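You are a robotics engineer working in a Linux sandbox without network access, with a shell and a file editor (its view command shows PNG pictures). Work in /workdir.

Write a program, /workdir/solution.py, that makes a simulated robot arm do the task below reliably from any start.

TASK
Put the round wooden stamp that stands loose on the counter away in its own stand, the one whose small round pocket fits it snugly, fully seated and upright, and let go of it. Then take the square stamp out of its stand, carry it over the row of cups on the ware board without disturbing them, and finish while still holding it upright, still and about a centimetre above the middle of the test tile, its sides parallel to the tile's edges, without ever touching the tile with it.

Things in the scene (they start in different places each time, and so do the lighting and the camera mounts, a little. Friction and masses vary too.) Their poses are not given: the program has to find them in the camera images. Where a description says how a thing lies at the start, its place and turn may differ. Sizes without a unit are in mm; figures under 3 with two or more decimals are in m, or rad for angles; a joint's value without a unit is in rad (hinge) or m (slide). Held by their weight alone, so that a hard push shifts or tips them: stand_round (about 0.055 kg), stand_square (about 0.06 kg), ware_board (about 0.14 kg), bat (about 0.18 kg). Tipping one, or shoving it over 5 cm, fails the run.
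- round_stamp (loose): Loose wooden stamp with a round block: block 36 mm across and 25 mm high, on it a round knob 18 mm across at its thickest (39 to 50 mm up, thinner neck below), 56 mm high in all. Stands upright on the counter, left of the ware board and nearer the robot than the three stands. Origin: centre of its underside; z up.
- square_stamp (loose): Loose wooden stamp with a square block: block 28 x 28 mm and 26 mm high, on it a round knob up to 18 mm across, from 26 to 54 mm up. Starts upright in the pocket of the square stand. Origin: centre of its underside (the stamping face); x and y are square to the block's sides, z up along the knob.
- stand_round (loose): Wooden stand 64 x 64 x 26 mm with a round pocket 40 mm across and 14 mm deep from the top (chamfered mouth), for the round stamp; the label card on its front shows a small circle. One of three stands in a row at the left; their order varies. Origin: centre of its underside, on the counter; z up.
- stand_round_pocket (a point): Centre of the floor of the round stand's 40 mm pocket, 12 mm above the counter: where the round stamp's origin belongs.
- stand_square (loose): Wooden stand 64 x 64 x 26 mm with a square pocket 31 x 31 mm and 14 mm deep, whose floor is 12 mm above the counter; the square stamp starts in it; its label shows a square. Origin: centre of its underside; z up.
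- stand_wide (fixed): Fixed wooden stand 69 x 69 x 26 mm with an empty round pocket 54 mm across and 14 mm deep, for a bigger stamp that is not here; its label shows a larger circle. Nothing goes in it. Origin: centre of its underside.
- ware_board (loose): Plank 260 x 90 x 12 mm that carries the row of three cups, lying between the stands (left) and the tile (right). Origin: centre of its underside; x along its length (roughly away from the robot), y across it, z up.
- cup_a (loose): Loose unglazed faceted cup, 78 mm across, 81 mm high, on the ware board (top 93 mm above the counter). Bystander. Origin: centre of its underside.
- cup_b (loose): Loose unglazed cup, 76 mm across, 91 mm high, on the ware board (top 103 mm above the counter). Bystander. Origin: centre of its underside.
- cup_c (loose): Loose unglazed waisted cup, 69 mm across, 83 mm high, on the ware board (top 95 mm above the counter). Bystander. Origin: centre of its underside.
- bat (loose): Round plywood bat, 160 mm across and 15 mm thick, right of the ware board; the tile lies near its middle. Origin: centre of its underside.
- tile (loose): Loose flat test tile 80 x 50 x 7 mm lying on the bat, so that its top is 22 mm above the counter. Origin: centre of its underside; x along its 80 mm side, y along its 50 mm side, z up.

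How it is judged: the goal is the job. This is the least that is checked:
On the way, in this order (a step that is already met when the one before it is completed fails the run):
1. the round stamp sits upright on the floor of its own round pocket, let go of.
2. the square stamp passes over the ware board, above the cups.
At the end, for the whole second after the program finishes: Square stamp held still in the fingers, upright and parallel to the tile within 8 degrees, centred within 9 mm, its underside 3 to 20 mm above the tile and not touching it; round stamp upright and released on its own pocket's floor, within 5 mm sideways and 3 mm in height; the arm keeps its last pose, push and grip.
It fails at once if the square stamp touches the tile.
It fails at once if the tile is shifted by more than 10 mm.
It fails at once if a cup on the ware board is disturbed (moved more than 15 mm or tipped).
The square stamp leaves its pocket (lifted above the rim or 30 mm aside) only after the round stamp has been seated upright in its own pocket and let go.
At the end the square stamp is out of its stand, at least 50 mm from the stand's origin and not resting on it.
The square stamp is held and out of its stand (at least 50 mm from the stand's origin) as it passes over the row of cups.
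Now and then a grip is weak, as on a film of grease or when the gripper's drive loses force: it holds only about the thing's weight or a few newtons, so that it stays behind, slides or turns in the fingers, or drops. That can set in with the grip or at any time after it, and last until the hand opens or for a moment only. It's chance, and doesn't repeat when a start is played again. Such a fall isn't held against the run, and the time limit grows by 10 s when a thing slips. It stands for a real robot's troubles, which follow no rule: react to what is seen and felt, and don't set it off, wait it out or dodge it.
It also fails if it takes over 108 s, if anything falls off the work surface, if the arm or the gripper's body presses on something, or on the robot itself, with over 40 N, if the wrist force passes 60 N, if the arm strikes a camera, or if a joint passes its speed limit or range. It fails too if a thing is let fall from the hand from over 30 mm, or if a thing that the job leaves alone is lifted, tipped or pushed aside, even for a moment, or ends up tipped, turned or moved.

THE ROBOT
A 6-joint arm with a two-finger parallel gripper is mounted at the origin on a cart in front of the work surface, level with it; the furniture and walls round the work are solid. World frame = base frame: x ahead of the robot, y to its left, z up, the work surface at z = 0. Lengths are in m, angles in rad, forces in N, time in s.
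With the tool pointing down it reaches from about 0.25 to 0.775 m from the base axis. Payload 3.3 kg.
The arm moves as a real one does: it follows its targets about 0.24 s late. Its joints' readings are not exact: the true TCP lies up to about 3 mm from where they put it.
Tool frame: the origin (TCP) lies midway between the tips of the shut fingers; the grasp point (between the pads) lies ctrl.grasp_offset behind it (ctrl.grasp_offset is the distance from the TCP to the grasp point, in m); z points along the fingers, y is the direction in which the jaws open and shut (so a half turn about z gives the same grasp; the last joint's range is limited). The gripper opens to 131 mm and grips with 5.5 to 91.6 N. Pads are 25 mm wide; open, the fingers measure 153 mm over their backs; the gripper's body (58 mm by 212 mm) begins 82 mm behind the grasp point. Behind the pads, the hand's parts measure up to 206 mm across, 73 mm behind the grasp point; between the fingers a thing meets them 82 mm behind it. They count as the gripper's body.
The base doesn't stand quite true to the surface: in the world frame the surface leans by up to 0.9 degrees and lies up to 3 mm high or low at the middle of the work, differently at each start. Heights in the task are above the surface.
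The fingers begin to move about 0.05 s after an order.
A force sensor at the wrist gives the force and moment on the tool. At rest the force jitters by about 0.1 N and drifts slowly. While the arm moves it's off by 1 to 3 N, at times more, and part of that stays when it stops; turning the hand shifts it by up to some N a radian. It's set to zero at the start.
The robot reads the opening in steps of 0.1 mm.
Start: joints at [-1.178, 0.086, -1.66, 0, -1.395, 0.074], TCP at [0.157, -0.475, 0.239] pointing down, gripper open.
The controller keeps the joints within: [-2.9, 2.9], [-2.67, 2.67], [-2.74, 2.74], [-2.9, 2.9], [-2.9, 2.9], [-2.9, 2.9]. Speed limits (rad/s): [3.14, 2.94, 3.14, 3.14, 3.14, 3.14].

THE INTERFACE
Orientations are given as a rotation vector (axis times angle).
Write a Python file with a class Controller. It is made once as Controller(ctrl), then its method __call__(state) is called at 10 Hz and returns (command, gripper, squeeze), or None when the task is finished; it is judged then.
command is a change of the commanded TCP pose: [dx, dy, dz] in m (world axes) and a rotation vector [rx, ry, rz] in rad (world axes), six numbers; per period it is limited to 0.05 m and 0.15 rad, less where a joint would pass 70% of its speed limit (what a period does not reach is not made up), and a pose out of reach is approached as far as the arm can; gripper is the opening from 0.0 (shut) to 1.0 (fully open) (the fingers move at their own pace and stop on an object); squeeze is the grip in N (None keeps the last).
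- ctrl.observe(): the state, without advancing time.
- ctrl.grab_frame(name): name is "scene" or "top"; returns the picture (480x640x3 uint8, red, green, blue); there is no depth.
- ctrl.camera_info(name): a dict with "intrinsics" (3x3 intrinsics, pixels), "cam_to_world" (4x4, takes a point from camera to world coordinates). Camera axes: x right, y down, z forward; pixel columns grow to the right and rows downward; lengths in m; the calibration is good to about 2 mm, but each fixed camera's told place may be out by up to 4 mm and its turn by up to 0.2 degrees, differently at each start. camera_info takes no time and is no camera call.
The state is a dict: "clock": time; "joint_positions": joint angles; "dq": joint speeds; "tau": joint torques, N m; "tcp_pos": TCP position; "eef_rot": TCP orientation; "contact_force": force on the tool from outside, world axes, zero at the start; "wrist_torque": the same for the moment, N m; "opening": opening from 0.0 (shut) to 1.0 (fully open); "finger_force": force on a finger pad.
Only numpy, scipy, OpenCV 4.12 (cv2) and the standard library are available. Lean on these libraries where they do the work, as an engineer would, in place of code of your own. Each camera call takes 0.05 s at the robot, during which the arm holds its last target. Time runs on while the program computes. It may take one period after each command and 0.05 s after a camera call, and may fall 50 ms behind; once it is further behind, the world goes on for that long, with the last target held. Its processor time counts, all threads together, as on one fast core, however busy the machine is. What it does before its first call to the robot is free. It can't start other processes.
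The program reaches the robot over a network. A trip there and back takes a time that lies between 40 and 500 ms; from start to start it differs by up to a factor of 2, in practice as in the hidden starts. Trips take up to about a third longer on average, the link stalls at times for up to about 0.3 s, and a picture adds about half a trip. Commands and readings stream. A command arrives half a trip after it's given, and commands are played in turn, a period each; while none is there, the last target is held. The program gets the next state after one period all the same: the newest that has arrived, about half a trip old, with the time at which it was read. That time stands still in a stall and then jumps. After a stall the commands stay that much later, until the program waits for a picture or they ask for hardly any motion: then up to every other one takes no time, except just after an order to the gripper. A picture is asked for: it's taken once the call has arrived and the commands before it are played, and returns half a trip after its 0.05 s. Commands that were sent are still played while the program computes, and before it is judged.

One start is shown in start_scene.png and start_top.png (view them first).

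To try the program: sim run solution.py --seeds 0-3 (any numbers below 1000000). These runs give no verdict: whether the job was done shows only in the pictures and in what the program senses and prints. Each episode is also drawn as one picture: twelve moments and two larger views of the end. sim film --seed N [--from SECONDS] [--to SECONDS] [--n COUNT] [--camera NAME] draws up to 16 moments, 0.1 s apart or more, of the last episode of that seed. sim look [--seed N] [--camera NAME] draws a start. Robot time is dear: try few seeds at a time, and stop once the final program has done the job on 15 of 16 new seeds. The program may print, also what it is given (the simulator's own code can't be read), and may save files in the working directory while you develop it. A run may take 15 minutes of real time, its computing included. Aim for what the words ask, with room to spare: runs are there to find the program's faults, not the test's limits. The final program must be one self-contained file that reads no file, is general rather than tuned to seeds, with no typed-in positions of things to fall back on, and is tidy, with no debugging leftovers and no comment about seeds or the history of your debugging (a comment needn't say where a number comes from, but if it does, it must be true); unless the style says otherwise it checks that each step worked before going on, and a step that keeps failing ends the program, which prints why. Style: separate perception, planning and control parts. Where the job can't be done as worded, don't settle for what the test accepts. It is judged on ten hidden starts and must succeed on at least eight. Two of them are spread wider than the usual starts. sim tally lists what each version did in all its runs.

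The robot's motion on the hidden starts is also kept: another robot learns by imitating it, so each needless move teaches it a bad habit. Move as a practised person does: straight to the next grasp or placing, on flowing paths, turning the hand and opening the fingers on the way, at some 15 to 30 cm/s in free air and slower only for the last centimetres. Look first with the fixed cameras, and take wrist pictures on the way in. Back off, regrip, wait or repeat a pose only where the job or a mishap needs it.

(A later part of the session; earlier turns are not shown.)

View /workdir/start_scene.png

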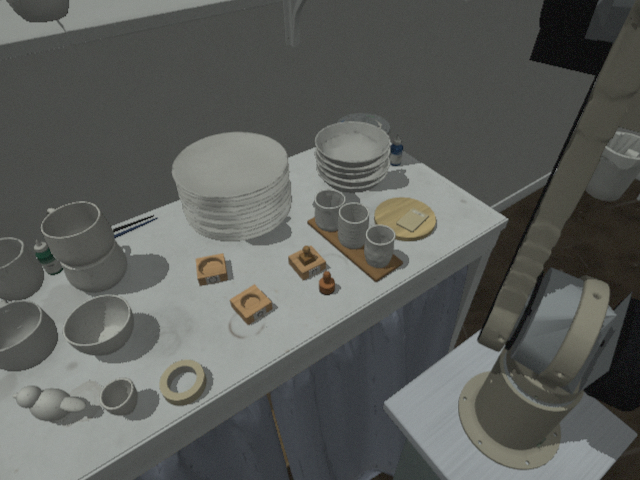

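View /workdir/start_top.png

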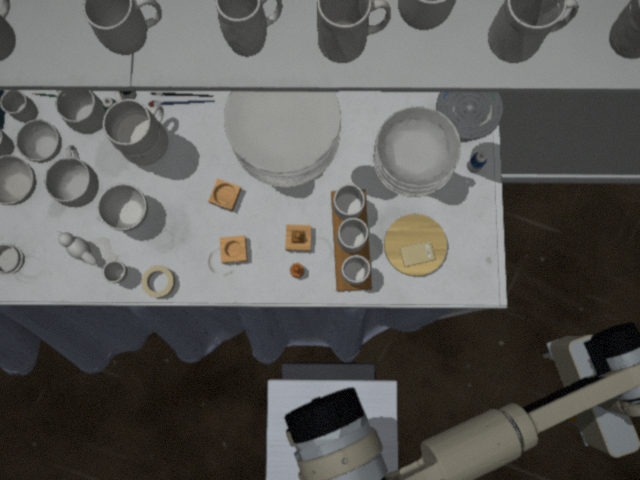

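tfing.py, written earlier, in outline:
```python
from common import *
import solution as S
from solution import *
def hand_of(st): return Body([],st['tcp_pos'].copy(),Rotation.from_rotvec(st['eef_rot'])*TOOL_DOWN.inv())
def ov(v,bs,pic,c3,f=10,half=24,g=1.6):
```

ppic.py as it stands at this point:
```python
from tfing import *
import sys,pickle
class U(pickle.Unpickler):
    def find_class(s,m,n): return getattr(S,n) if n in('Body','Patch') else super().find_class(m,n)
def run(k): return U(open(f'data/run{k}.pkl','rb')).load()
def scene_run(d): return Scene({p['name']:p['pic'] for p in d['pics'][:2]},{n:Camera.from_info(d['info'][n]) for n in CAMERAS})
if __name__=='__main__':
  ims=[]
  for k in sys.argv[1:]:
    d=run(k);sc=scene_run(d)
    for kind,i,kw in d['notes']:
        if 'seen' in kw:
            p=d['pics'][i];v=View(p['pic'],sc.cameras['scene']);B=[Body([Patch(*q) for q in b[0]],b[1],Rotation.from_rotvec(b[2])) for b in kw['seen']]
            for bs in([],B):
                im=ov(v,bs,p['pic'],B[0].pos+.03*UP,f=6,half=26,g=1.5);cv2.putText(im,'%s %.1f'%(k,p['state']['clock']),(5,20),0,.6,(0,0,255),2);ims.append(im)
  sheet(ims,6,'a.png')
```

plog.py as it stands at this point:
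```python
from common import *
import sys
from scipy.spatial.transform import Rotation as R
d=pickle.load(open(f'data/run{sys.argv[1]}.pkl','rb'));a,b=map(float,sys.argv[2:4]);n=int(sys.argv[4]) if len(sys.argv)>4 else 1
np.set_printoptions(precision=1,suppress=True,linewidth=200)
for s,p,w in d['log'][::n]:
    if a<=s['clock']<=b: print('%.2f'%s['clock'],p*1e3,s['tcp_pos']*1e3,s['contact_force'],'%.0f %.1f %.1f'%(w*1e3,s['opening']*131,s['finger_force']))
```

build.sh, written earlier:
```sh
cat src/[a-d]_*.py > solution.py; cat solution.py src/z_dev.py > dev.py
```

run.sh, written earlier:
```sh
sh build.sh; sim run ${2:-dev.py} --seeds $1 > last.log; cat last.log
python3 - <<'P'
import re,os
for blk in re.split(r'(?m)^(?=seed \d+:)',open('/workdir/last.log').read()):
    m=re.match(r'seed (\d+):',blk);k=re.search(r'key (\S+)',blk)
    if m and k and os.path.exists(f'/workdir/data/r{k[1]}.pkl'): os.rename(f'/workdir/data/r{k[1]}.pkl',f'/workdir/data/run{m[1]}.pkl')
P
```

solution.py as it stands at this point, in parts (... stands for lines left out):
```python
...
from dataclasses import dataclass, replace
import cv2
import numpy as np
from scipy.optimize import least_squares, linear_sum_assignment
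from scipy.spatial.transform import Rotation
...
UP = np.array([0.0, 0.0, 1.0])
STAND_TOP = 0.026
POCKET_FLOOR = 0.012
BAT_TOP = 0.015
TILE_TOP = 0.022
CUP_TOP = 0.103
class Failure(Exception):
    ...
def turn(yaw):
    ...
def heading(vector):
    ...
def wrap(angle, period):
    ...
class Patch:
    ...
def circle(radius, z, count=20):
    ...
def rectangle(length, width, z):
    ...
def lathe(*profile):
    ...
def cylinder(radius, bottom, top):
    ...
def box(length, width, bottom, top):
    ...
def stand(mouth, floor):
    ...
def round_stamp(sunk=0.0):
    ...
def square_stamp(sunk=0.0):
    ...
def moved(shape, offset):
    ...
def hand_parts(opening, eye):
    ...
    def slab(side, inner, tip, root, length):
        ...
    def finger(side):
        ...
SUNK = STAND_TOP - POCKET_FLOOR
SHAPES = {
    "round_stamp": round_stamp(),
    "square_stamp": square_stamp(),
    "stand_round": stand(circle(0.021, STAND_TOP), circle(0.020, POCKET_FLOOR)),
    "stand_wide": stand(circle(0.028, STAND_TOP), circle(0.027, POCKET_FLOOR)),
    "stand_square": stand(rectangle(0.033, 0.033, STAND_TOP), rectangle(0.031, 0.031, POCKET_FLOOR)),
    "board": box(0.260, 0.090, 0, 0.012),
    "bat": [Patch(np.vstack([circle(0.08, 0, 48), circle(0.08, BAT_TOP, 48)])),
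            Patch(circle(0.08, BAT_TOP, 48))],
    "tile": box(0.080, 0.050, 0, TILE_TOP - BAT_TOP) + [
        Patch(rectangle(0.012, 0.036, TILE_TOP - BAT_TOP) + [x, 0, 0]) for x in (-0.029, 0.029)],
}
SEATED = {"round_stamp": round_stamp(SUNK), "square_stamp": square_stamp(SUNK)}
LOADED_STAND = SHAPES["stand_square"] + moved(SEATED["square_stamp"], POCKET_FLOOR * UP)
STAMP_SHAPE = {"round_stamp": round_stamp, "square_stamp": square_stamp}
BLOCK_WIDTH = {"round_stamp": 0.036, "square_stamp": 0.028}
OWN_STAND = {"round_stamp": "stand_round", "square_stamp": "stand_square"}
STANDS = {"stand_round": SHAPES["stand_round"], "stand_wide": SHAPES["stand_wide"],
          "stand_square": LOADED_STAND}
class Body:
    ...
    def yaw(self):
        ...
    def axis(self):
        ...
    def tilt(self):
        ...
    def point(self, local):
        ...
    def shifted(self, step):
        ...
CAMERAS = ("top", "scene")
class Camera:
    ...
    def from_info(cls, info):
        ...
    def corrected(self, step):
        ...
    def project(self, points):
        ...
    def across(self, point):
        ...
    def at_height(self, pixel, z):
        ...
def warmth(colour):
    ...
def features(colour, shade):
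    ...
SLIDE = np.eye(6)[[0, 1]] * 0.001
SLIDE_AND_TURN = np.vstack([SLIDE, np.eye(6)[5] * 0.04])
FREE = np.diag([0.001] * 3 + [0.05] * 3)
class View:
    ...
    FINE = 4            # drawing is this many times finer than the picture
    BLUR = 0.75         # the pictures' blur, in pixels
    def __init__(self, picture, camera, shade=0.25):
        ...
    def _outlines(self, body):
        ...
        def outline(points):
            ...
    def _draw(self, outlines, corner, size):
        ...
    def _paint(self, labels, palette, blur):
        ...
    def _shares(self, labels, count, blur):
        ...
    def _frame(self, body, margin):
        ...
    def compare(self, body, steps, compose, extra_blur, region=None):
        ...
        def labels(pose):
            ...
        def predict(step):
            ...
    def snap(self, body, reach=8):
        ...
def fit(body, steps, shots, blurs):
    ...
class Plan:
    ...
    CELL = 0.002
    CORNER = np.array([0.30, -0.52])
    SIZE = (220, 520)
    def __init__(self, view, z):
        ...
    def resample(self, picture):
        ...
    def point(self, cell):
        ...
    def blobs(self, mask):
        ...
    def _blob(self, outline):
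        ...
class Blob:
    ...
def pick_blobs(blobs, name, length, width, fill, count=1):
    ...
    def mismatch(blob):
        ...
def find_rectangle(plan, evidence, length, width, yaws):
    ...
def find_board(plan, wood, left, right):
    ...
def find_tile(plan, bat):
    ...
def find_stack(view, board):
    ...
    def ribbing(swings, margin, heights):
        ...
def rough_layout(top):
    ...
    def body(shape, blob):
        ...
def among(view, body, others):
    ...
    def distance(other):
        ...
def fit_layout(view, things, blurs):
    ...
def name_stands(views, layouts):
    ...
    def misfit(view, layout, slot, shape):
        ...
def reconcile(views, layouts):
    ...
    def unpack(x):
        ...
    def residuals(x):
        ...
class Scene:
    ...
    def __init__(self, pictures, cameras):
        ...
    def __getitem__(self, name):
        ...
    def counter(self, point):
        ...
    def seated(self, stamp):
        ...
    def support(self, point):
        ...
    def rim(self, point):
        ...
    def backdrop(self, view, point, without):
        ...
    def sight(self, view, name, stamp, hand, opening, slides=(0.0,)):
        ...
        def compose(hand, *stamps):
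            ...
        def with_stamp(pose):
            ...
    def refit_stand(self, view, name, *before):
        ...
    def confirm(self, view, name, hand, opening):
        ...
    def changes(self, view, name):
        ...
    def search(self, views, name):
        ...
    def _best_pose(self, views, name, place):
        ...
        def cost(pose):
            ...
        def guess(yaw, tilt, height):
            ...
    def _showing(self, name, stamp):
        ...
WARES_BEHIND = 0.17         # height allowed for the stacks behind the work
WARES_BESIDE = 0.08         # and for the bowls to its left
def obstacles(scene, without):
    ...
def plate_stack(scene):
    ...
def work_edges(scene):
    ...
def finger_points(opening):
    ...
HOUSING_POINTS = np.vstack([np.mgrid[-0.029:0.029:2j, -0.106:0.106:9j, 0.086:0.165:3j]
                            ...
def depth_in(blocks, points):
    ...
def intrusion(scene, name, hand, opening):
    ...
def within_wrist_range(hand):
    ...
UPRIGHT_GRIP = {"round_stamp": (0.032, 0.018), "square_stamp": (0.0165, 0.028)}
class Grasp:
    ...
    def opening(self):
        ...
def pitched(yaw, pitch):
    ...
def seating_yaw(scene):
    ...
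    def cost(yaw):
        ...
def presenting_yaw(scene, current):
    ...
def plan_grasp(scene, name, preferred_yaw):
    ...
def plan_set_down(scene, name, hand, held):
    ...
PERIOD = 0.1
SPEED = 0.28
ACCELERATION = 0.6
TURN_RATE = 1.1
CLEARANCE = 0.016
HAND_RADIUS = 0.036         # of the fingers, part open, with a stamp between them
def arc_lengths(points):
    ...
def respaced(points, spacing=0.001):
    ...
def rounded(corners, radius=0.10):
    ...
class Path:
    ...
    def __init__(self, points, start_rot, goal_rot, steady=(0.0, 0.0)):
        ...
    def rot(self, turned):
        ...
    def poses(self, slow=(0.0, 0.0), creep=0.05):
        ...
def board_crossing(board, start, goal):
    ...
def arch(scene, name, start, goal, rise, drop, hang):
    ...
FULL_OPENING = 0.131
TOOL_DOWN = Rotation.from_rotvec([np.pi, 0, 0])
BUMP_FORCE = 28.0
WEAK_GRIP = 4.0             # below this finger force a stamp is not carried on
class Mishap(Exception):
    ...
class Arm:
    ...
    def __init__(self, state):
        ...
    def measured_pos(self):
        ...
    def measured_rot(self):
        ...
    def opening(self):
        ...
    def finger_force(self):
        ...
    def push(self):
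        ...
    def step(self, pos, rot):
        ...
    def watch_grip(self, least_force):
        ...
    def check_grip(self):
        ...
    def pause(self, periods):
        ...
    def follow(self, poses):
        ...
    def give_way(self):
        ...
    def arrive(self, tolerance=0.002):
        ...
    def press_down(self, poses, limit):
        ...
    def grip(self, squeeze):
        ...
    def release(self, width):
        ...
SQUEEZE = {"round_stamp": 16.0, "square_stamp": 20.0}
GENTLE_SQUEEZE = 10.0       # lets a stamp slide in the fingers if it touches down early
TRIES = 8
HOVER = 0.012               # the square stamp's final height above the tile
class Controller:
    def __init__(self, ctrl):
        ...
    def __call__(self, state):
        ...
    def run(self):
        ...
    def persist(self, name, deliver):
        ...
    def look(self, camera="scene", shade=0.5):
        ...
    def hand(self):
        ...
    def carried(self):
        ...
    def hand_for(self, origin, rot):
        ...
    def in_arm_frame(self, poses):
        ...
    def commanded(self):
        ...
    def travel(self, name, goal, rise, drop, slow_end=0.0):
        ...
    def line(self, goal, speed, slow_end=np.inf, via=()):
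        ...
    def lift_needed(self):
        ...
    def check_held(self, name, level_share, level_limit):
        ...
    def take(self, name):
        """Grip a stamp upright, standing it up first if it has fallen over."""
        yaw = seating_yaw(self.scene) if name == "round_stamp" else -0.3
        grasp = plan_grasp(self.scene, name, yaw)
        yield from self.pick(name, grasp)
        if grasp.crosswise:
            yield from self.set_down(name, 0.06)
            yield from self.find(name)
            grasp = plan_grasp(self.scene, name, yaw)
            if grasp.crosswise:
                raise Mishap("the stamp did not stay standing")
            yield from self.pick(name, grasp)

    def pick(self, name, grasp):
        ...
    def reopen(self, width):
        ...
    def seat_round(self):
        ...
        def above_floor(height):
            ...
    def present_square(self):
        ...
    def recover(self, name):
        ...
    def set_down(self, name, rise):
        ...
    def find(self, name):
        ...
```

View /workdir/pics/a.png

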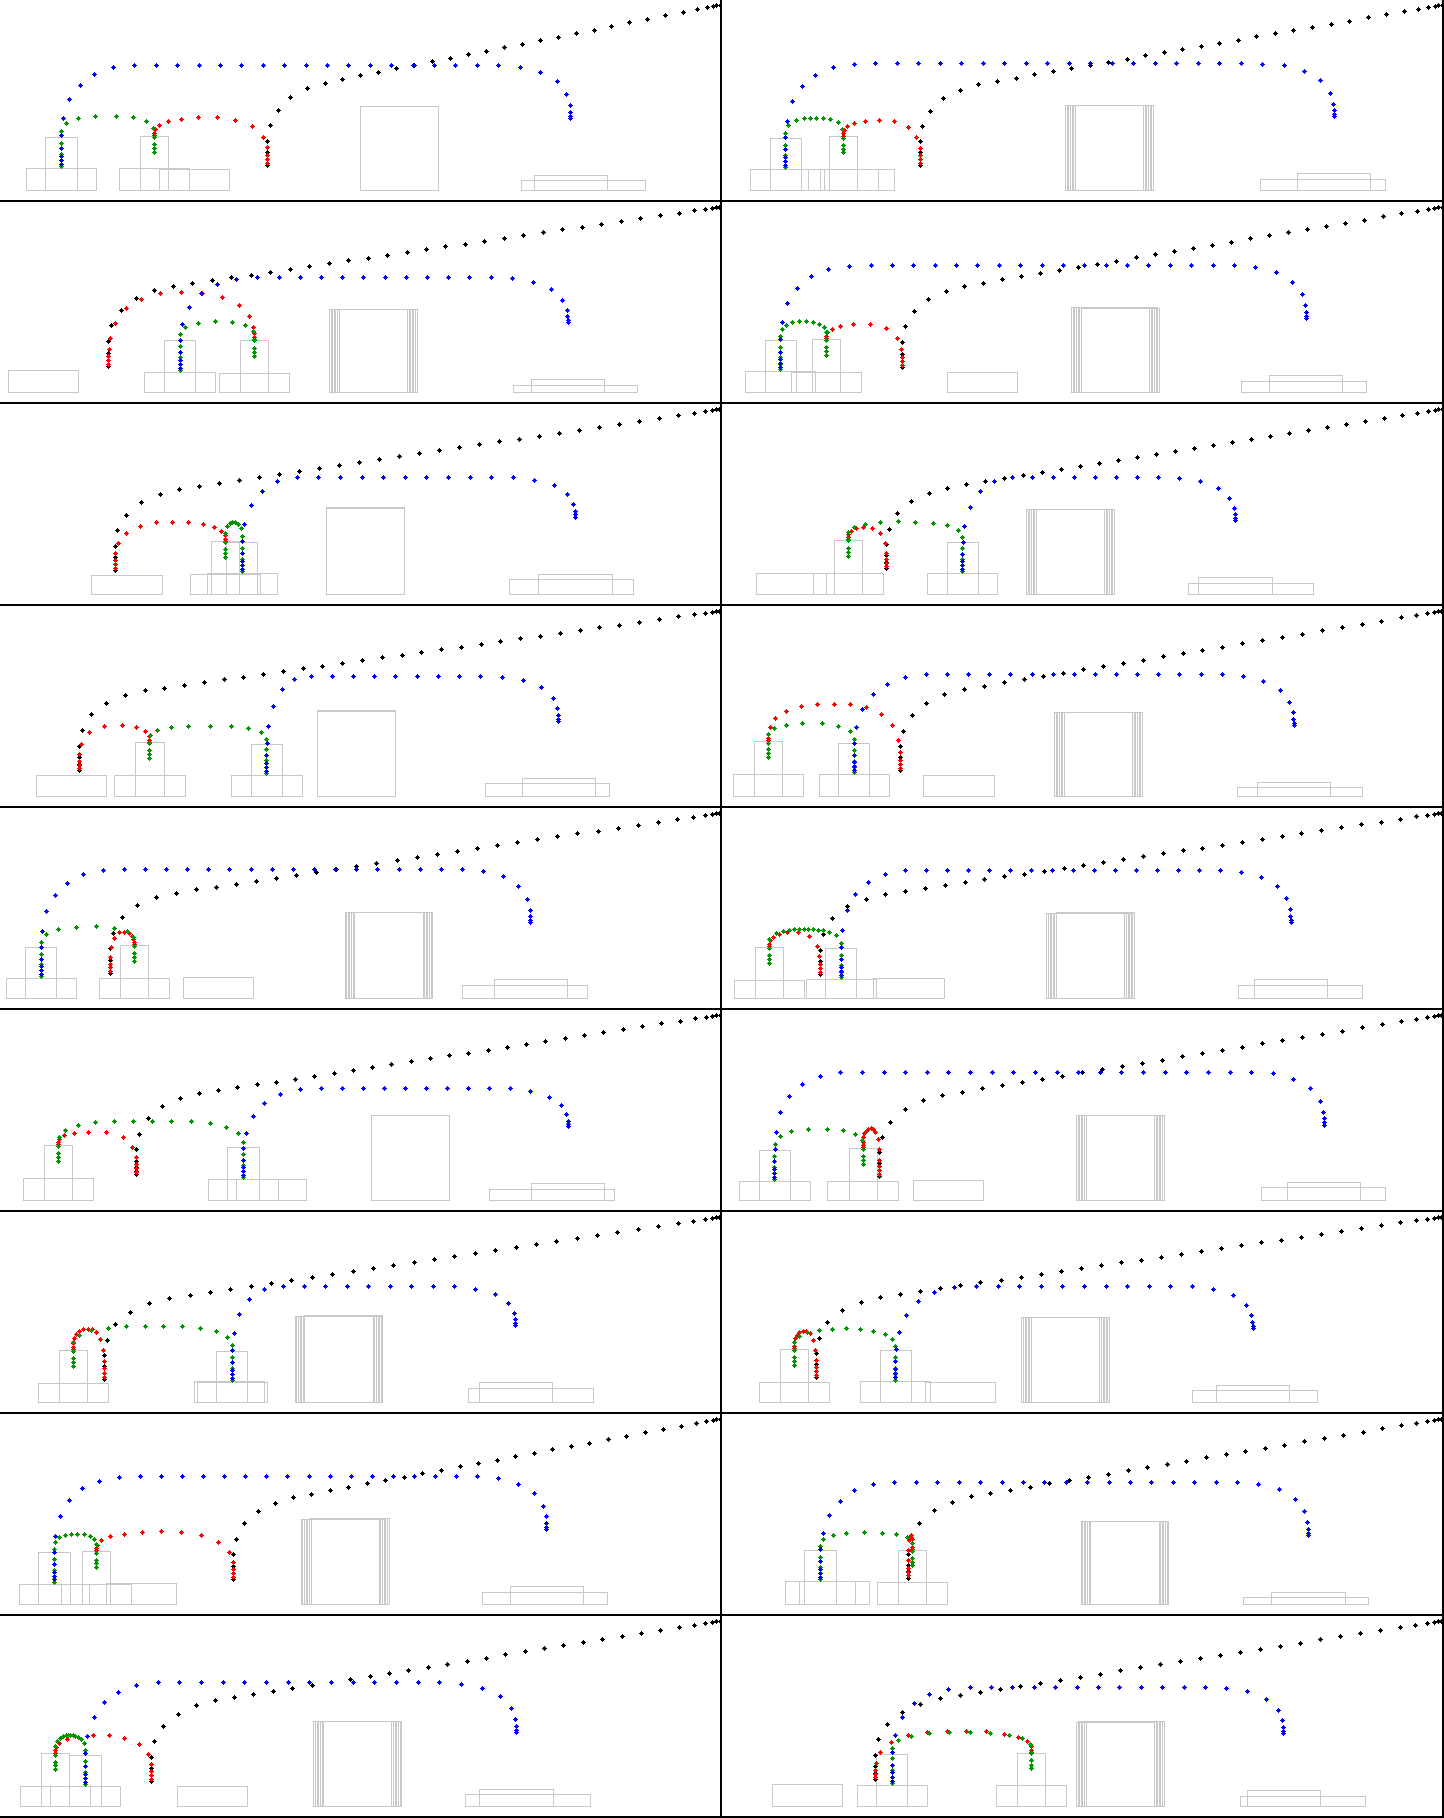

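```bash
cd /workdir; python3 - <<'E'
from tfing import *
d=load(9);sc=scene_of(d);ims=[]
for n,box_ in(('top',(40,70,300,270)),('scene',(0,170,260,370))):
        im=cv2.resize(d[n][0][box_[1]:box_[3],box_[0]:box_[2],::-1],None,fx=3,fy=3,interpolation=cv2.INTER_CUBIC)
        for c,r,z in(((.765,.49),.06,.15),((.765,.49),.04,0),((.6,.525),.058,.06)):
                p=sc.cameras[n].project(circle(r,z,60)+[*c,0])
                cv2.polylines(im,[np.rint((p-box_[:2]+.5)*3).astype(np.int32)],True,(0,0,255),1)
        ims.append(im)
sheet(ims,2,'a.png')
E
sed -i 's/yaw = seating_yaw(self.scene) if name == "round_stamp" else -0.3/yaw = seating_yaw(self.scene)/' src/d_ctrl.py
cat > src/y_sab.py <<'E'


_Plain=Controller
class Controller(_Plain):
    """Development only: lays each stamp on its side once, to exercise the recovery."""
    done=()
    def sabotage(self,name):
        self.done+=(name,)
        rng=np.random.default_rng(int(abs(self.scene['tile'].pos[0])*1e6)+len(self.done))
        self.arm.watch_grip(0.)
        keep=self.held
        self.held=replace(keep,rot=Rotation.from_rotvec([0,rng.choice([-1,1])*1.2,0]))
        h=self.hand(); h.rot=turn(rng.uniform(-1.5,1.5))
        goal=plan_set_down(self.scene,name,h,self.held); self.held=keep
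        goal.pos[2]=self.scene.counter(goal.pos)+(.042 if name=='round_stamp' else .032)
        yield from self.travel(name,goal,.03,.06)
        yield from self.arm.pause(4)
        self.arm.width=.06
        yield from self.arm.pause(12)
    def seat_round(self):
        if 'round_stamp' not in self.done: yield from self.sabotage('round_stamp')
        yield from super().seat_round()
    def present_square(self):
        if 'square_stamp' not in self.done: yield from self.sabotage('square_stamp')
        yield from super().present_square()
E
echo 'cat solution.py src/y_sab.py src/z_dev.py > sab.py' >> build.sh; sh run.sh 9; sh run.sh 14-15 sab.py
```

View /workdir/pics/a.png

```text
seed 9: ran (24.41 s, 0.87 s of it while the program computed)
  peaks (forces smoothed over 0.04 s; joint_speed as a share of its limit): {'wrist_N': 8.95, 'joint_speed': 0.31}
  printed:
    key 0.2244
    7.0 grip {'firm': 1.0, 'w': 17.3, 'f': 16.0, 'F': [-0.82, 0.77, 6.54], 'err': [0.62, 0.23, 1.63]}
    7.4 WEAK 5.207924672722584
    7.5 s, round_stamp: the grip went weak (3.0 N).
    9.6 held {'clarity': 6.06, 'along': 8.04, 'across': -0.47, 'fingers': -0.38, 'h': [-0.66, -0.0, -41.63]}
    12.0 pressed {'height': 0.69, 'F': [-0.08, -0.16, -0.58]}
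    13.1 seated {'clarity': 3.43, 'miss': [-0.31, -1.02, 0.0], 'moved': [-0.03, 0.79, 0.0]}
    16.5 grip {'firm': 1.0, 'w': 26.8, 'f': 20.01, 'F': [-1.81, -0.62, 4.49], 'err': [0.29, 0.03, 1.54]}
    20.9 held {'clarity': 3.31, 'along': -0.09, 'across': -1.9, 'fingers': 0.28, 'h': [-0.03, -0.0, -18.04]}
    Done: the round stamp is seated and the square stamp is held above the tile.
seed 9 drawn, picture: /workdir/pics/film_34_9.png
1 run
seed 14: ran (67.5 s, 2.25 s of it while the program computed)
  peaks (forces smoothed over 0.04 s; joint_speed as a share of its limit): {'wrist_N': 26.79, 'joint_speed': 0.6}
  printed:
    key 0.2012
    6.0 grip {'firm': 1.0, 'w': 17.3, 'f': 16.0, 'F': [-0.59, -0.55, 6.56], 'err': [0.47, -0.16, 1.39]}
    9.0 WEAK 0.0
    9.1 s, round_stamp: the stamp slipped in the fingers.
    9.2 s, round_stamp: the stamp slipped in the fingers.
    9.4 s, round_stamp: the stamp slipped in the fingers.
    confirm 2.1138992799601146 [9.85 8.69 0.  ]
    search [(np.float64(3.98), array([0.49, 0.18, 0.02]), np.float64(93.16658928772372)), (np.float64(2.36), array([0.48, 0.2 , 0.02]), np.float64(93.28448580897377))]
    26.2 grip {'firm': 1.0, 'w': 35.17, 'f': 15.88, 'F': [-0.64, -0.08, 3.53], 'err': [0.13, 0.4, 1.52]}
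    search [(np.float64(11.66), array([0.47, 0.18, 0.  ]), np.float64(0.0))]
    41.5 grip {'firm': 1.0, 'w': 17.3, 'f': 16.0, 'F': [-0.41, -0.91, 6.58], 'err': [0.43, -0.32, 1.35]}
    43.9 held {'clarity': 1.8, 'along': 1.93, 'across': -0.96, 'fingers': -0.75, 'h': [-0.55, 0.0, -33.35]}
    45.9 pressed {'height': 0.76, 'F': [0.16, 0.01, -0.26]}
    46.9 seated {'clarity': 1.32, 'miss': [0.19, 0.68, 0.0], 'moved': [-0.15, -0.22, 0.0]}
    50.0 grip {'firm': 1.0, 'w': 26.8, 'f': 20.0, 'F': [-1.33, -0.58, 4.1], 'err': [0.29, -0.01, 1.57]}
    53.6 s, square_stamp: the stamp slipped in the fingers.
    53.7 s, square_stamp: the stamp slipped in the fingers.
    confirm 2.9486468102695853 [-2.53  2.49  0.  ]
    60.4 grip {'firm': 1.0, 'w': 26.94, 'f': 19.99, 'F': [-0.9, -1.36, 4.94], 'err': [0.27, -0.06, 1.24]}
    64.2 held {'clarity': 5.34, 'along': -5.04, 'across': 2.26, 'fingers': 1.51, 'h': [-0.2, -0.0, -17.74]}
    Done: the round stamp is seated and the square stamp is held above the tile.
seed 15: stopped at 89.01 s: the force at the wrist passed 60 N (89.01 s, 3.99 s of it while the program computed)
  peaks (forces smoothed over 0.04 s; joint_speed as a share of its limit): {'wrist_N': 72.2, 'joint_speed': 0.49}
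  printed:
    key 0.2102
    5.8 grip {'firm': 1.0, 'w': 17.44, 'f': 16.0, 'F': [-0.59, 0.53, 6.08], 'err': [0.54, 0.03, 1.31]}
    9.0 WEAK 0.0
    9.1 s, round_stamp: the stamp slipped in the fingers.
    9.2 s, round_stamp: the stamp slipped in the fingers.
    confirm 1.4494598713167222 [-2.99 -5.26  0.  ]
    search [(np.float64(2.74), array([0.43, 0.18, 0.02]), np.float64(95.24607753072492)), (np.float64(2.03), array([0.43, 0.15, 0.02]), np.float64(86.31339347130447))]
    25.3 grip {'firm': 1.0, 'w': 34.32, 'f': 16.05, 'F': [0.34, -0.8, 5.32], 'err': [0.21, 0.6, 1.46]}
    search [(np.float64(11.17), array([0.43, 0.16, 0.  ]), np.float64(0.0))]
    40.2 grip {'firm': 1.0, 'w': 17.3, 'f': 16.0, 'F': [-0.26, 0.36, 6.93], 'err': [0.33, 0.26, 1.16]}
    42.5 held {'clarity': 3.62, 'along': 0.56, 'across': -4.45, 'fingers': -4.18, 'h': [-0.26, -0.0, -33.16]}
    44.1 pressed {'height': 12.39, 'F': [-6.03, -3.84, 22.57]}
    44.1 s, round_stamp: caught on the rim, aiming again.
    44.5 s, round_stamp: the hand bumped into something.
    confirm 3.752339530100703 [3.9  4.43 0.  ]
    51.7 grip {'firm': 0.0, 'w': 17.73, 'f': 1.92, 'F': [-0.21, -0.19, 0.39], 'err': [-0.04, -0.14, 0.33]}
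    51.7 s, round_stamp: weak grip, gripping again.
    53.1 grip {'firm': 1.0, 'w': 17.3, 'f': 16.0, 'F': [-0.41, -0.59, 1.28], 'err': [0.02, -0.26, 0.35]}
    55.2 held {'clarity': 3.89, 'along': -2.17, 'across': -1.86, 'fingers': -1.52, 'h': [-0.14, 0.0, -32.35]}
    56.9 pressed {'height': 11.38, 'F': [-3.89, -7.07, 24.04]}
    56.9 s, round_stamp: caught on the rim, aiming again.
    58.1 held {'clarity': 3.49, 'along': -1.89, 'across': 2.23, 'fingers': 1.6, 'h': [-1.76, -0.34, -30.26]}
    60.3 pressed {'height': 1.22, 'F': [-2.58, 1.26, 10.54]}
    61.3 seated {'clarity': 3.08, 'miss': [0.57, -1.42, 0.0], 'moved': [0.73, 1.45, 0.0]}
    64.2 grip {'firm': 1.0, 'w': 26.8, 'f': 20.01, 'F': [-1.66, -1.06, 4.16], 'err': [0.27, -0.12, 1.25]}
    67.6 s, square_stamp: the stamp slipped in the fingers.
    67.7 s, square_stamp: the stamp slipped in the fingers.
    confirm 3.0589172219350167 [-5.14 -8.05  0.  ]
    search [(np.float64(5.62), array([0.4 , 0.31, 0.01]), np.float64(88.51398434899136)), (np.float64(0.96), array([0.48, 0.34, 0.03]), np.float64(80.6538298624507)), (np.float64(2.63), array([0.41, 0.29, 0.01]), np.float64(91.41630440912871))]
    85.6 grip {'firm': 1.0, 'w': 27.08, 'f': 19.87, 'F': [0.56, -1.5, 6.79], 'err': [0.29, 0.21, 1.73]}
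seed 14 drawn, picture: /workdir/pics/film_36_14.png
seed 15 drawn, picture: /workdir/pics/film_36_15.png
2 run
```

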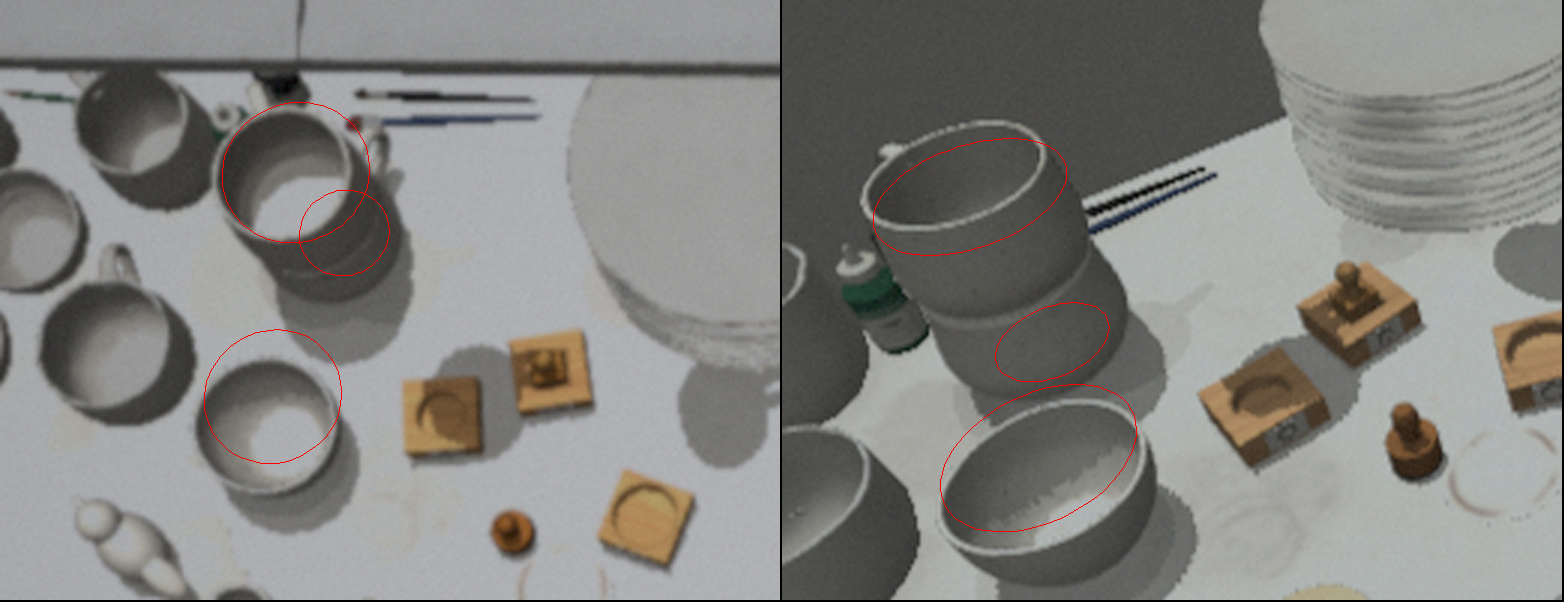

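```bash
cd /workdir; python3 ppic.py 14 15; python3 plog.py 15 42.4 45.2;echo; python3 plog.py 15 55 57.5;echo; python3 plog.py 15 85.5 90 2; sim film --seed 15 --from 84 --to 89 --n 9
```

View /workdir/pics/a.png

View /workdir/pics/film_36_15.png

```text
42.65 [552.8 207.7  68.9] [552.2 205.6  71.6] [-0.4  0.1 -0.1] 0 17.3 16.0
42.74 [553.1 208.9  67.4] [552.3 205.7  71.5] [-0.3  0.1 -0.2] 0 17.3 16.0
42.84 [553.4 209.9  65.9] [552.3 205.7  71.4] [-0.3  0.2 -0.2] 0 17.3 16.0
42.95 [553.5 210.3  64.1] [552.4 205.7  71.4] [-0.2  0.1 -0.1] 0 17.3 16.0
43.04 [553.5 210.3  62.2] [552.4 205.7  71.4] [-0.3  0.1 -0.1] 0 17.3 16.0
43.15 [553.5 210.3  60.3] [552.6 205.8  71.2] [-0.4 -0.  -0. ] 0 17.3 16.0
43.25 [553.5 210.3  58.4] [552.9 205.9  70.6] [-0.8  0.3  0. ] 0 17.3 16.0
43.34 [553.5 210.3  56.5] [553.3 206.1  69.6] [-0.7 -0.4  0.2] 0 17.3 16.0
43.45 [553.5 210.3  54.7] [553.9 206.4  68.1] [-0.3 -0.5  0.1] 0 17.3 16.0
43.54 [553.5 210.3  52.8] [554.  207.2  66.7] [-0.3 -0.3 -0.5] 0 17.3 16.0
43.64 [553.5 210.3  50.9] [554.1 208.4  65.1] [-0.6 -0.2 -0.5] 0 17.3 16.0
43.74 [553.5 210.3  49. ] [554.4 209.4  63.7] [-0.2  0.2 -0.1] 0 17.3 16.0
43.84 [553.5 210.3  47.2] [554.8 210.2  62.3] [-0.5  0.3 -0.6] 0 17.3 16.0
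43.94 [553.5 210.3  46.3] [555.4 210.7  61. ] [-0.3  0.  -0.6] 0 17.3 16.0
44.05 [555.3 210.7  59.5] [555.3 210.7  59.5] [-4.  -2.  14.6] 0 17.4 16.0
44.14 [554.8 210.6  62.1] [555.5 210.6  59.2] [-6.  -3.8 22.6] 0 17.4 16.0
44.23 [554.  210.4  66.7] [555.8 210.3  58.7] [-8.7 -6.9 30.4] 0 17.4 16.0
44.35 [555.6 209.4  57.3] [555.6 209.4  57.3] [-10.2  -9.9  34. ] 0 17.6 16.0
44.45 [555.6 209.4  59.9] [555.4 209.1  55.5] [-11.1 -12.7  34.9] 0 17.7 16.0
44.55 [555.6 209.4  64.6] [555.2 209.   53.9] [-11.3 -13.6  35.7] 0 17.7 16.0
44.65 [555.6 209.4  69.3] [555.2 208.9  53.8] [-10.3 -12.6  34.4] 0 17.7 16.0
44.75 [554.3 207.5  76.8] [555.  209.   54.4] [-2.1 -3.3  9.1] 0 17.7 16.0
44.84 [547.9 198.1  82.5] [554.6 209.2  55.8] [ 0.  -0.2 -1. ] 0 17.7 16.0
44.95 [537.7 183.2  84.9] [554.  209.5  58. ] [ 0.1 -0.2 -0.2] 0 17.7 16.0
45.04 [524.9 164.4  84.5] [554.4 209.9  58.4] [-0.2 -0.2 -0.9] 0 17.7 16.0
45.14 [514.2 148.9  78.5] [554.5 210.2  59.5] [-0.2 -0.2 -0.8] 0 17.7 16.0

55.38 [554.8 210.6  67.7] [553.5 209.5  70.8] [-0.   0.1 -0.4] 0 17.3 16.0
55.48 [555.5 210.9  66. ] [553.6 209.5  70.7] [-0.2 -0.  -0.3] 0 17.3 16.0
55.58 [555.8 211.1  64.1] [553.7 209.6  70.6] [-0.1  0.  -0.3] 0 17.3 16.0
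55.67 [555.9 211.1  62.2] [553.7 209.6  70.6] [-0.2 -0.  -0.2] 0 17.3 16.0
55.78 [555.9 211.1  60.3] [553.7 209.7  70.6] [-0.1 -0.1 -0.2] 0 17.3 16.0
55.88 [555.9 211.1  58.4] [553.9 209.8  70.3] [-0.3 -0.2  0.1] 0 17.3 16.0
55.98 [555.9 211.1  56.5] [554.3 210.   69.6] [-0.2  0.1 -0.3] 0 17.3 16.0
56.08 [555.9 211.1  54.6] [554.9 210.3  68.2] [-0.4 -0.1 -0.4] 0 17.3 16.0
56.18 [555.9 211.1  52.7] [555.4 210.6  66.5] [-0.1 -0.1 -0.3] 0 17.3 16.0
56.28 [555.9 211.1  50.8] [555.8 210.8  64.8] [ 0.   0.4 -0.5] 0 17.3 16.0
56.37 [555.9 211.1  48.9] [556.2 211.   63.6] [-0.1  0.1 -0.1] 0 17.3 16.0
56.48 [555.9 211.1  47.1] [556.9 211.3  62.2] [ 0.1 -0.1 -0.4] 0 17.3 16.0
56.58 [555.9 211.1  46.1] [557.6 211.6  60.9] [-0.1  0.  -0.1] 0 17.3 16.0
56.67 [555.9 211.1  46.1] [558.  211.8  59.5] [-1.2 -1.2  6.2] 0 17.3 16.0
56.77 [558.  211.7  58.7] [558.  211.7  58.7] [-3.3 -3.2 18. ] 0 17.3 16.0
56.88 [557.4 211.5  61.1] [558.7 211.4  58. ] [-3.9 -7.1 24. ] 0 17.3 16.0
56.98 [556.4 211.3  65.6] [559.  211.5  55.2] [-0.2  0.3 -1. ] 0 17.3 16.0
57.08 [555.9 211.1  68. ] [557.3 210.7  51. ] [-0.3 -0.7 -0.9] 0 17.3 16.0
57.17 [555.9 211.1  68. ] [556.4 210.7  48.5] [-0.2  0.2 -0.6] 0 17.3 16.0
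57.28 [555.9 211.1  68. ] [556.2 210.8  47.5] [-0.2 -0.1 -0.4] 0 17.3 16.0
57.38 [555.9 211.1  68. ] [556.1 210.8  47.5] [ 0.8  0.5 -0.4] 0 17.3 16.0
57.48 [556.  210.7  67.2] [554.5 210.2  49.8] [-0.8  0.9 -1.4] 0 17.3 16.0

85.60 [410.4 302.3  17.2] [410.7 302.5  16.1] [ 0.6 -1.5  6.8] 0 27.1 19.9
85.80 [410.4 302.3  27.4] [410.7 302.5  16.1] [ 0.5 -1.7  8. ] 0 27.1 19.9
85.99 [410.4 302.3  52.5] [410.7 302.5  16.1] [ 0.4 -1.7  8.1] 0 27.1 19.9
86.19 [410.4 302.3  74.3] [410.7 302.5  16.1] [ 0.3 -1.9  8. ] 0 27.1 19.9
86.39 [410.4 302.2  78.4] [410.9 302.5  18.4] [ 0.7  0.5 -1. ] 0 27.1 19.9
86.59 [410.4 302.2  80.4] [408.9 301.6  33.6] [ 0.5 -0.2 -0.3] 0 27.1 19.9
86.79 [410.4 302.1  82. ] [409.7 302.   59.2] [0.5 0.1 0.4] 0 27.1 19.9
86.99 [410.3 302.   83.4] [410.6 302.   74.3] [-0.2  0.1  1. ] 0 27.1 19.9
87.20 [410.3 301.8  84.7] [410.  301.9  79.2] [-0.2 -1.1  0.3] 0 27.1 19.9
87.39 [410.3 301.7  86. ] [410.  301.9  81.9] [ 0.6 -0.  -0.2] 0 27.1 19.9
87.60 [410.2 301.4  87.3] [411.  302.2  86.4] [0.4 0.3 1.4] 0 27.1 19.9
87.79 [410.2 301.2  88.5] [411.  302.2  87.8] [-0.1 -0.2  0.1] 0 27.1 19.9
87.99 [410.1 300.7  89.8] [411.  302.   89.1] [ 1.7  0.7 -0.3] 0 27.1 19.9
88.19 [409.9 299.9  91.1] [411.  301.9  90.4] [ 0.7 -0.3  0. ] 0 27.1 19.9
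88.39 [409.6 298.4  91.5] [411.3 291.   83.7] [-0.1  0.4  0. ] 0 27.1 19.9
picture: /workdir/pics/part_1_15.png
```

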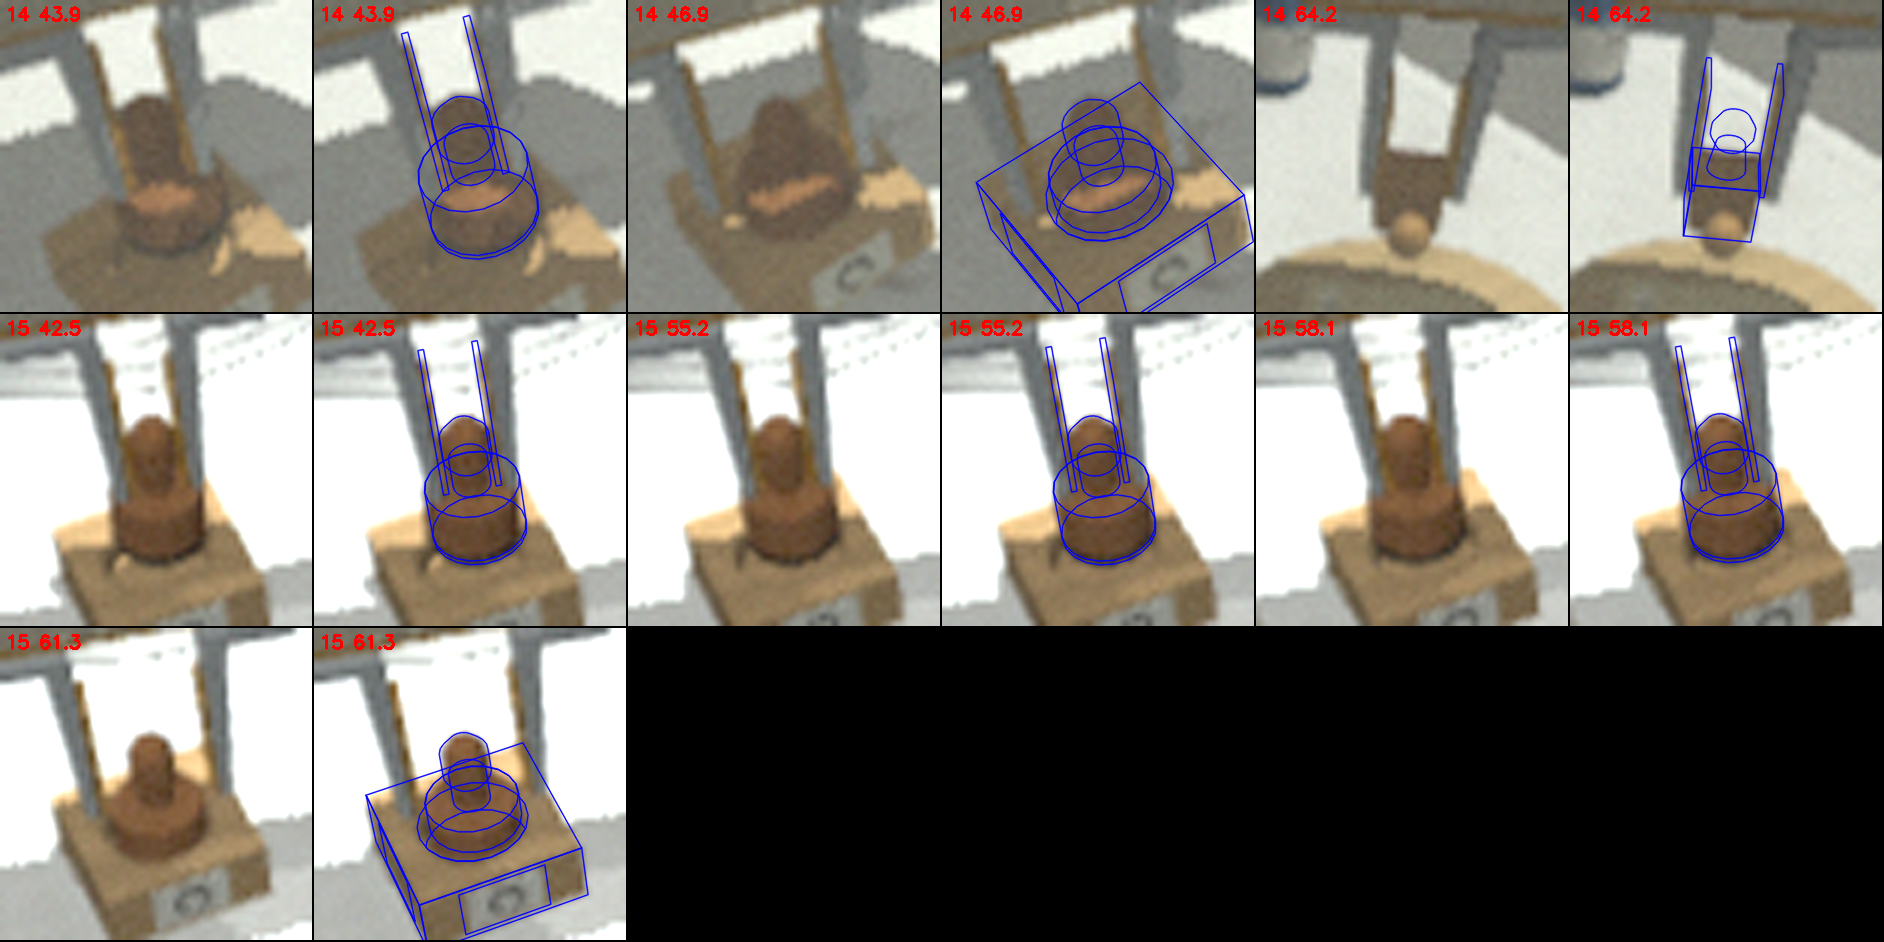

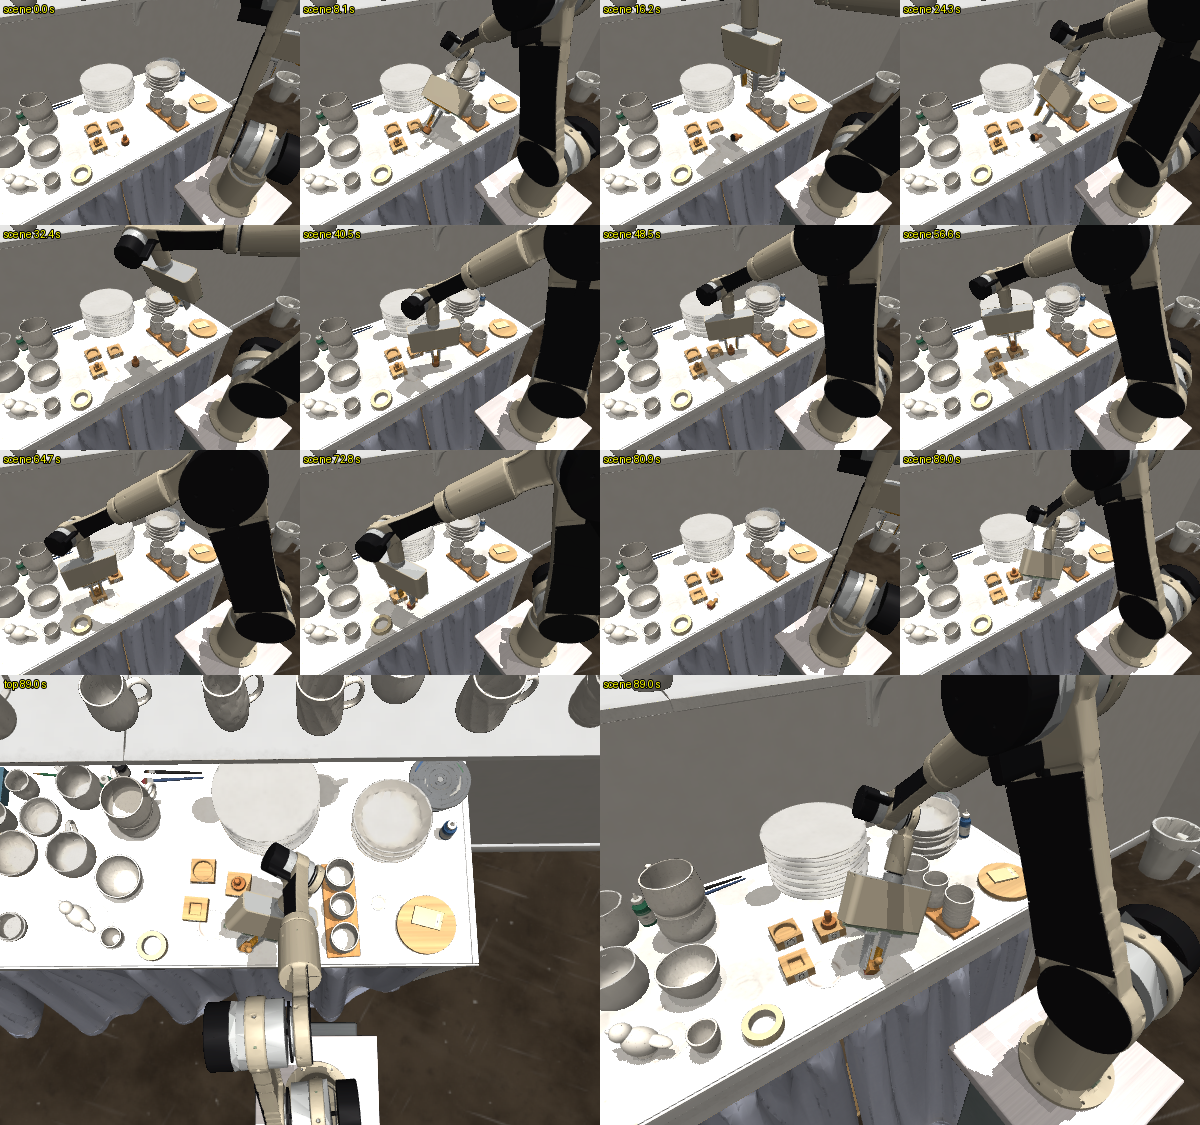

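```bash
cd /workdir; cat > tkin.py <<'E'
from ppic import *
d=run(15)
for s,p,w in d['log']:
    if 85.5<s['clock']<89 : 
        h=hand_of(s);print('%.1f'%s['clock'],s['joint_positions'],'yaw %.2f'%h.yaw,h.axis)
Q=[];H=[]
for k in(14,15,9):
    for s,p,w in run(k)['log'][::4]: Q.append(s['joint_positions']);H.append(hand_of(s))
Q=np.array(Q)
print(Q.min(0),Q.max(0))
for signs in([1,1,-1,1,-1,1],[1,1,-1,-1,-1,1],[1,1,-1,1,-1,-1],[1,1,-1,-1,-1,-1]):
    E=[]
    for q,h in zip(Q,H):
        q=q*signs
        r=Rotation.from_euler('ZY',[q[0],q[1]+q[2]])*Rotation.from_euler('ZYZ',q[3:])
        E.append((r.inv()*h.rot).as_matrix().ravel())
    print(signs,np.std(E,0).max(),np.mean(E,0))
fp=Q[:,1]-Q[:,2]
W=np.array([h.point(.3*UP) for h in H]);print(np.c_[np.hypot(W[:,0],W[:,1]),W[:,2],fp,Q[:,0]-np.arctan2(W[:,1],W[:,0]),Q[:,4]][::22])
for i in range(0,18,2):
    d=load(i);print([np.percentile(d[n][0],[.05,.5]) for n in CAMERAS])
E
python3 tkin.py
```

```text
85.6 [ 0.29  0.41 -1.87  0.72 -1.03  1.07] yaw -1.21 [ 0.2  -0.53  0.83]
85.7 [ 0.29  0.41 -1.87  0.72 -1.03  1.07] yaw -1.21 [ 0.2  -0.53  0.83]
85.8 [ 0.29  0.41 -1.87  0.72 -1.03  1.07] yaw -1.21 [ 0.2  -0.53  0.83]
85.9 [ 0.29  0.41 -1.87  0.72 -1.03  1.07] yaw -1.21 [ 0.2  -0.53  0.83]
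86.0 [ 0.29  0.41 -1.87  0.72 -1.03  1.07] yaw -1.21 [ 0.2  -0.53  0.83]
86.1 [ 0.29  0.41 -1.87  0.72 -1.03  1.07] yaw -1.21 [ 0.2  -0.53  0.83]
86.2 [ 0.29  0.41 -1.87  0.72 -1.03  1.07] yaw -1.21 [ 0.2  -0.53  0.83]
86.3 [ 0.29  0.41 -1.87  0.72 -1.03  1.07] yaw -1.22 [ 0.2  -0.53  0.83]
86.4 [ 0.29  0.41 -1.87  0.71 -1.03  1.08] yaw -1.22 [ 0.2  -0.53  0.83]
86.5 [ 0.29  0.4  -1.87  0.71 -1.05  1.09] yaw -1.22 [ 0.2  -0.53  0.83]
86.6 [ 0.29  0.38 -1.87  0.7  -1.06  1.1 ] yaw -1.22 [ 0.2  -0.53  0.83]
86.7 [ 0.29  0.36 -1.87  0.69 -1.08  1.12] yaw -1.22 [ 0.2  -0.53  0.83]
86.8 [ 0.29  0.33 -1.86  0.68 -1.1   1.14] yaw -1.22 [ 0.2  -0.53  0.83]
86.9 [ 0.3   0.31 -1.86  0.67 -1.11  1.19] yaw -1.25 [ 0.19 -0.53  0.83]
87.0 [ 0.3   0.3  -1.86  0.66 -1.12  1.27] yaw -1.32 [ 0.19 -0.52  0.83]
87.1 [ 0.31  0.3  -1.85  0.64 -1.12  1.37] yaw -1.42 [ 0.2  -0.51  0.84]
87.2 [ 0.32  0.29 -1.85  0.63 -1.13  1.5 ] yaw -1.54 [ 0.2  -0.49  0.85]
87.3 [ 0.33  0.29 -1.84  0.61 -1.13  1.63] yaw -1.65 [ 0.2  -0.48  0.86]
87.4 [ 0.34  0.29 -1.83  0.59 -1.14  1.74] yaw -1.75 [ 0.2  -0.46  0.86]
87.5 [ 0.35  0.29 -1.82  0.57 -1.14  1.88] yaw -1.87 [ 0.21 -0.45  0.87]
87.6 [ 0.36  0.3  -1.81  0.56 -1.16  2.  ] yaw -1.97 [ 0.21 -0.44  0.87]
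87.7 [ 0.37  0.3  -1.8   0.54 -1.17  2.12] yaw -2.07 [ 0.22 -0.42  0.88]
87.8 [ 0.37  0.31 -1.78  0.53 -1.18  2.23] yaw -2.15 [ 0.23 -0.41  0.88]
87.9 [ 0.38  0.32 -1.77  0.52 -1.2   2.36] yaw -2.25 [ 0.24 -0.4   0.88]
88.0 [ 0.38  0.33 -1.75  0.51 -1.21  2.47] yaw -2.34 [ 0.26 -0.39  0.89]
88.1 [ 0.38  0.34 -1.74  0.5  -1.23  2.6 ] yaw -2.43 [ 0.27 -0.38  0.89]
88.2 [ 0.39  0.35 -1.72  0.49 -1.25  2.7 ] yaw -2.51 [ 0.28 -0.37  0.88]
88.3 [ 0.38  0.37 -1.71  0.49 -1.27  2.79] yaw -2.59 [ 0.3  -0.36  0.88]
88.4 [ 0.36  0.38 -1.7   0.5  -1.28  2.85] yaw -2.66 [ 0.32 -0.37  0.87]
88.5 [ 0.32  0.4  -1.71  0.51 -1.28  2.88] yaw -2.73 [ 0.33 -0.39  0.86]
[-1.18 -0.49 -2.31 -0.93 -1.74  0.07] [ 0.95  0.78 -1.16  0.93 -0.93  2.85]
[1, 1, -1, 1, -1, 1] 3.4367760677066623e-16 [-1.  0.  0.  0.  1. -0. -0. -0. -1.]
[1, 1, -1, -1, -1, 1] 0.40675525252401434 [-0.87 -0.02 -0.03 -0.    0.91 -0.16  0.03 -0.06 -0.83]
[1, 1, -1, 1, -1, -1] 0.6649949718892161 [ 0.08 -0.43  0.   -0.43 -0.08  0.    0.   -0.   -1.  ]
[1, 1, -1, -1, -1, -1] 0.6561698110534403 [ 0.02 -0.41  0.03 -0.41 -0.19 -0.06  0.03 -0.06 -0.83]
[[ 0.5   0.54  1.75  0.07 -1.4 ]
 [ 0.51  0.27  2.4   0.1  -1.12]
 [ 0.5   0.54  1.75  0.07 -1.4 ]
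 [ 0.5   0.26  2.29 -0.02 -1.14]
 [ 0.5   0.33  2.19  0.07 -0.95]
 [ 0.6   0.38  2.07  0.09 -1.1 ]
 [ 0.53  0.34  2.16  0.07 -0.99]
 [ 0.49  0.34  2.19  0.08 -0.95]
 [ 0.46  0.49  1.86  0.08 -1.28]
 [ 0.43  0.35  2.13  0.03 -1.02]
 [ 0.4   0.51  1.79  0.09 -1.35]
 [ 0.53  0.35  2.14  0.07 -1.  ]
 [ 0.6   0.36  2.07  0.06 -1.07]
 [ 0.5   0.22  2.35 -0.04 -1.26]
 [ 0.36  0.61  1.57  0.1  -1.57]
 [ 0.5   0.54  1.75  0.07 -1.4 ]
 [ 0.71  0.35  1.93  0.05 -1.21]
 [ 0.57  0.37  2.07  0.07 -1.07]]
[array([0., 8.]), array([10., 15.])]
[array([0., 9.]), array([10., 11.])]
[array([0., 6.]), array([10., 10.])]
[array([1., 8.]), array([10., 11.])]
[array([0., 8.]), array([12., 21.])]
[array([ 1., 11.]), array([10., 12.])]
[array([0., 8.]), array([10., 10.])]
[array([0., 6.]), array([10., 17.])]
[array([0., 8.]), array([10., 10.])]
```

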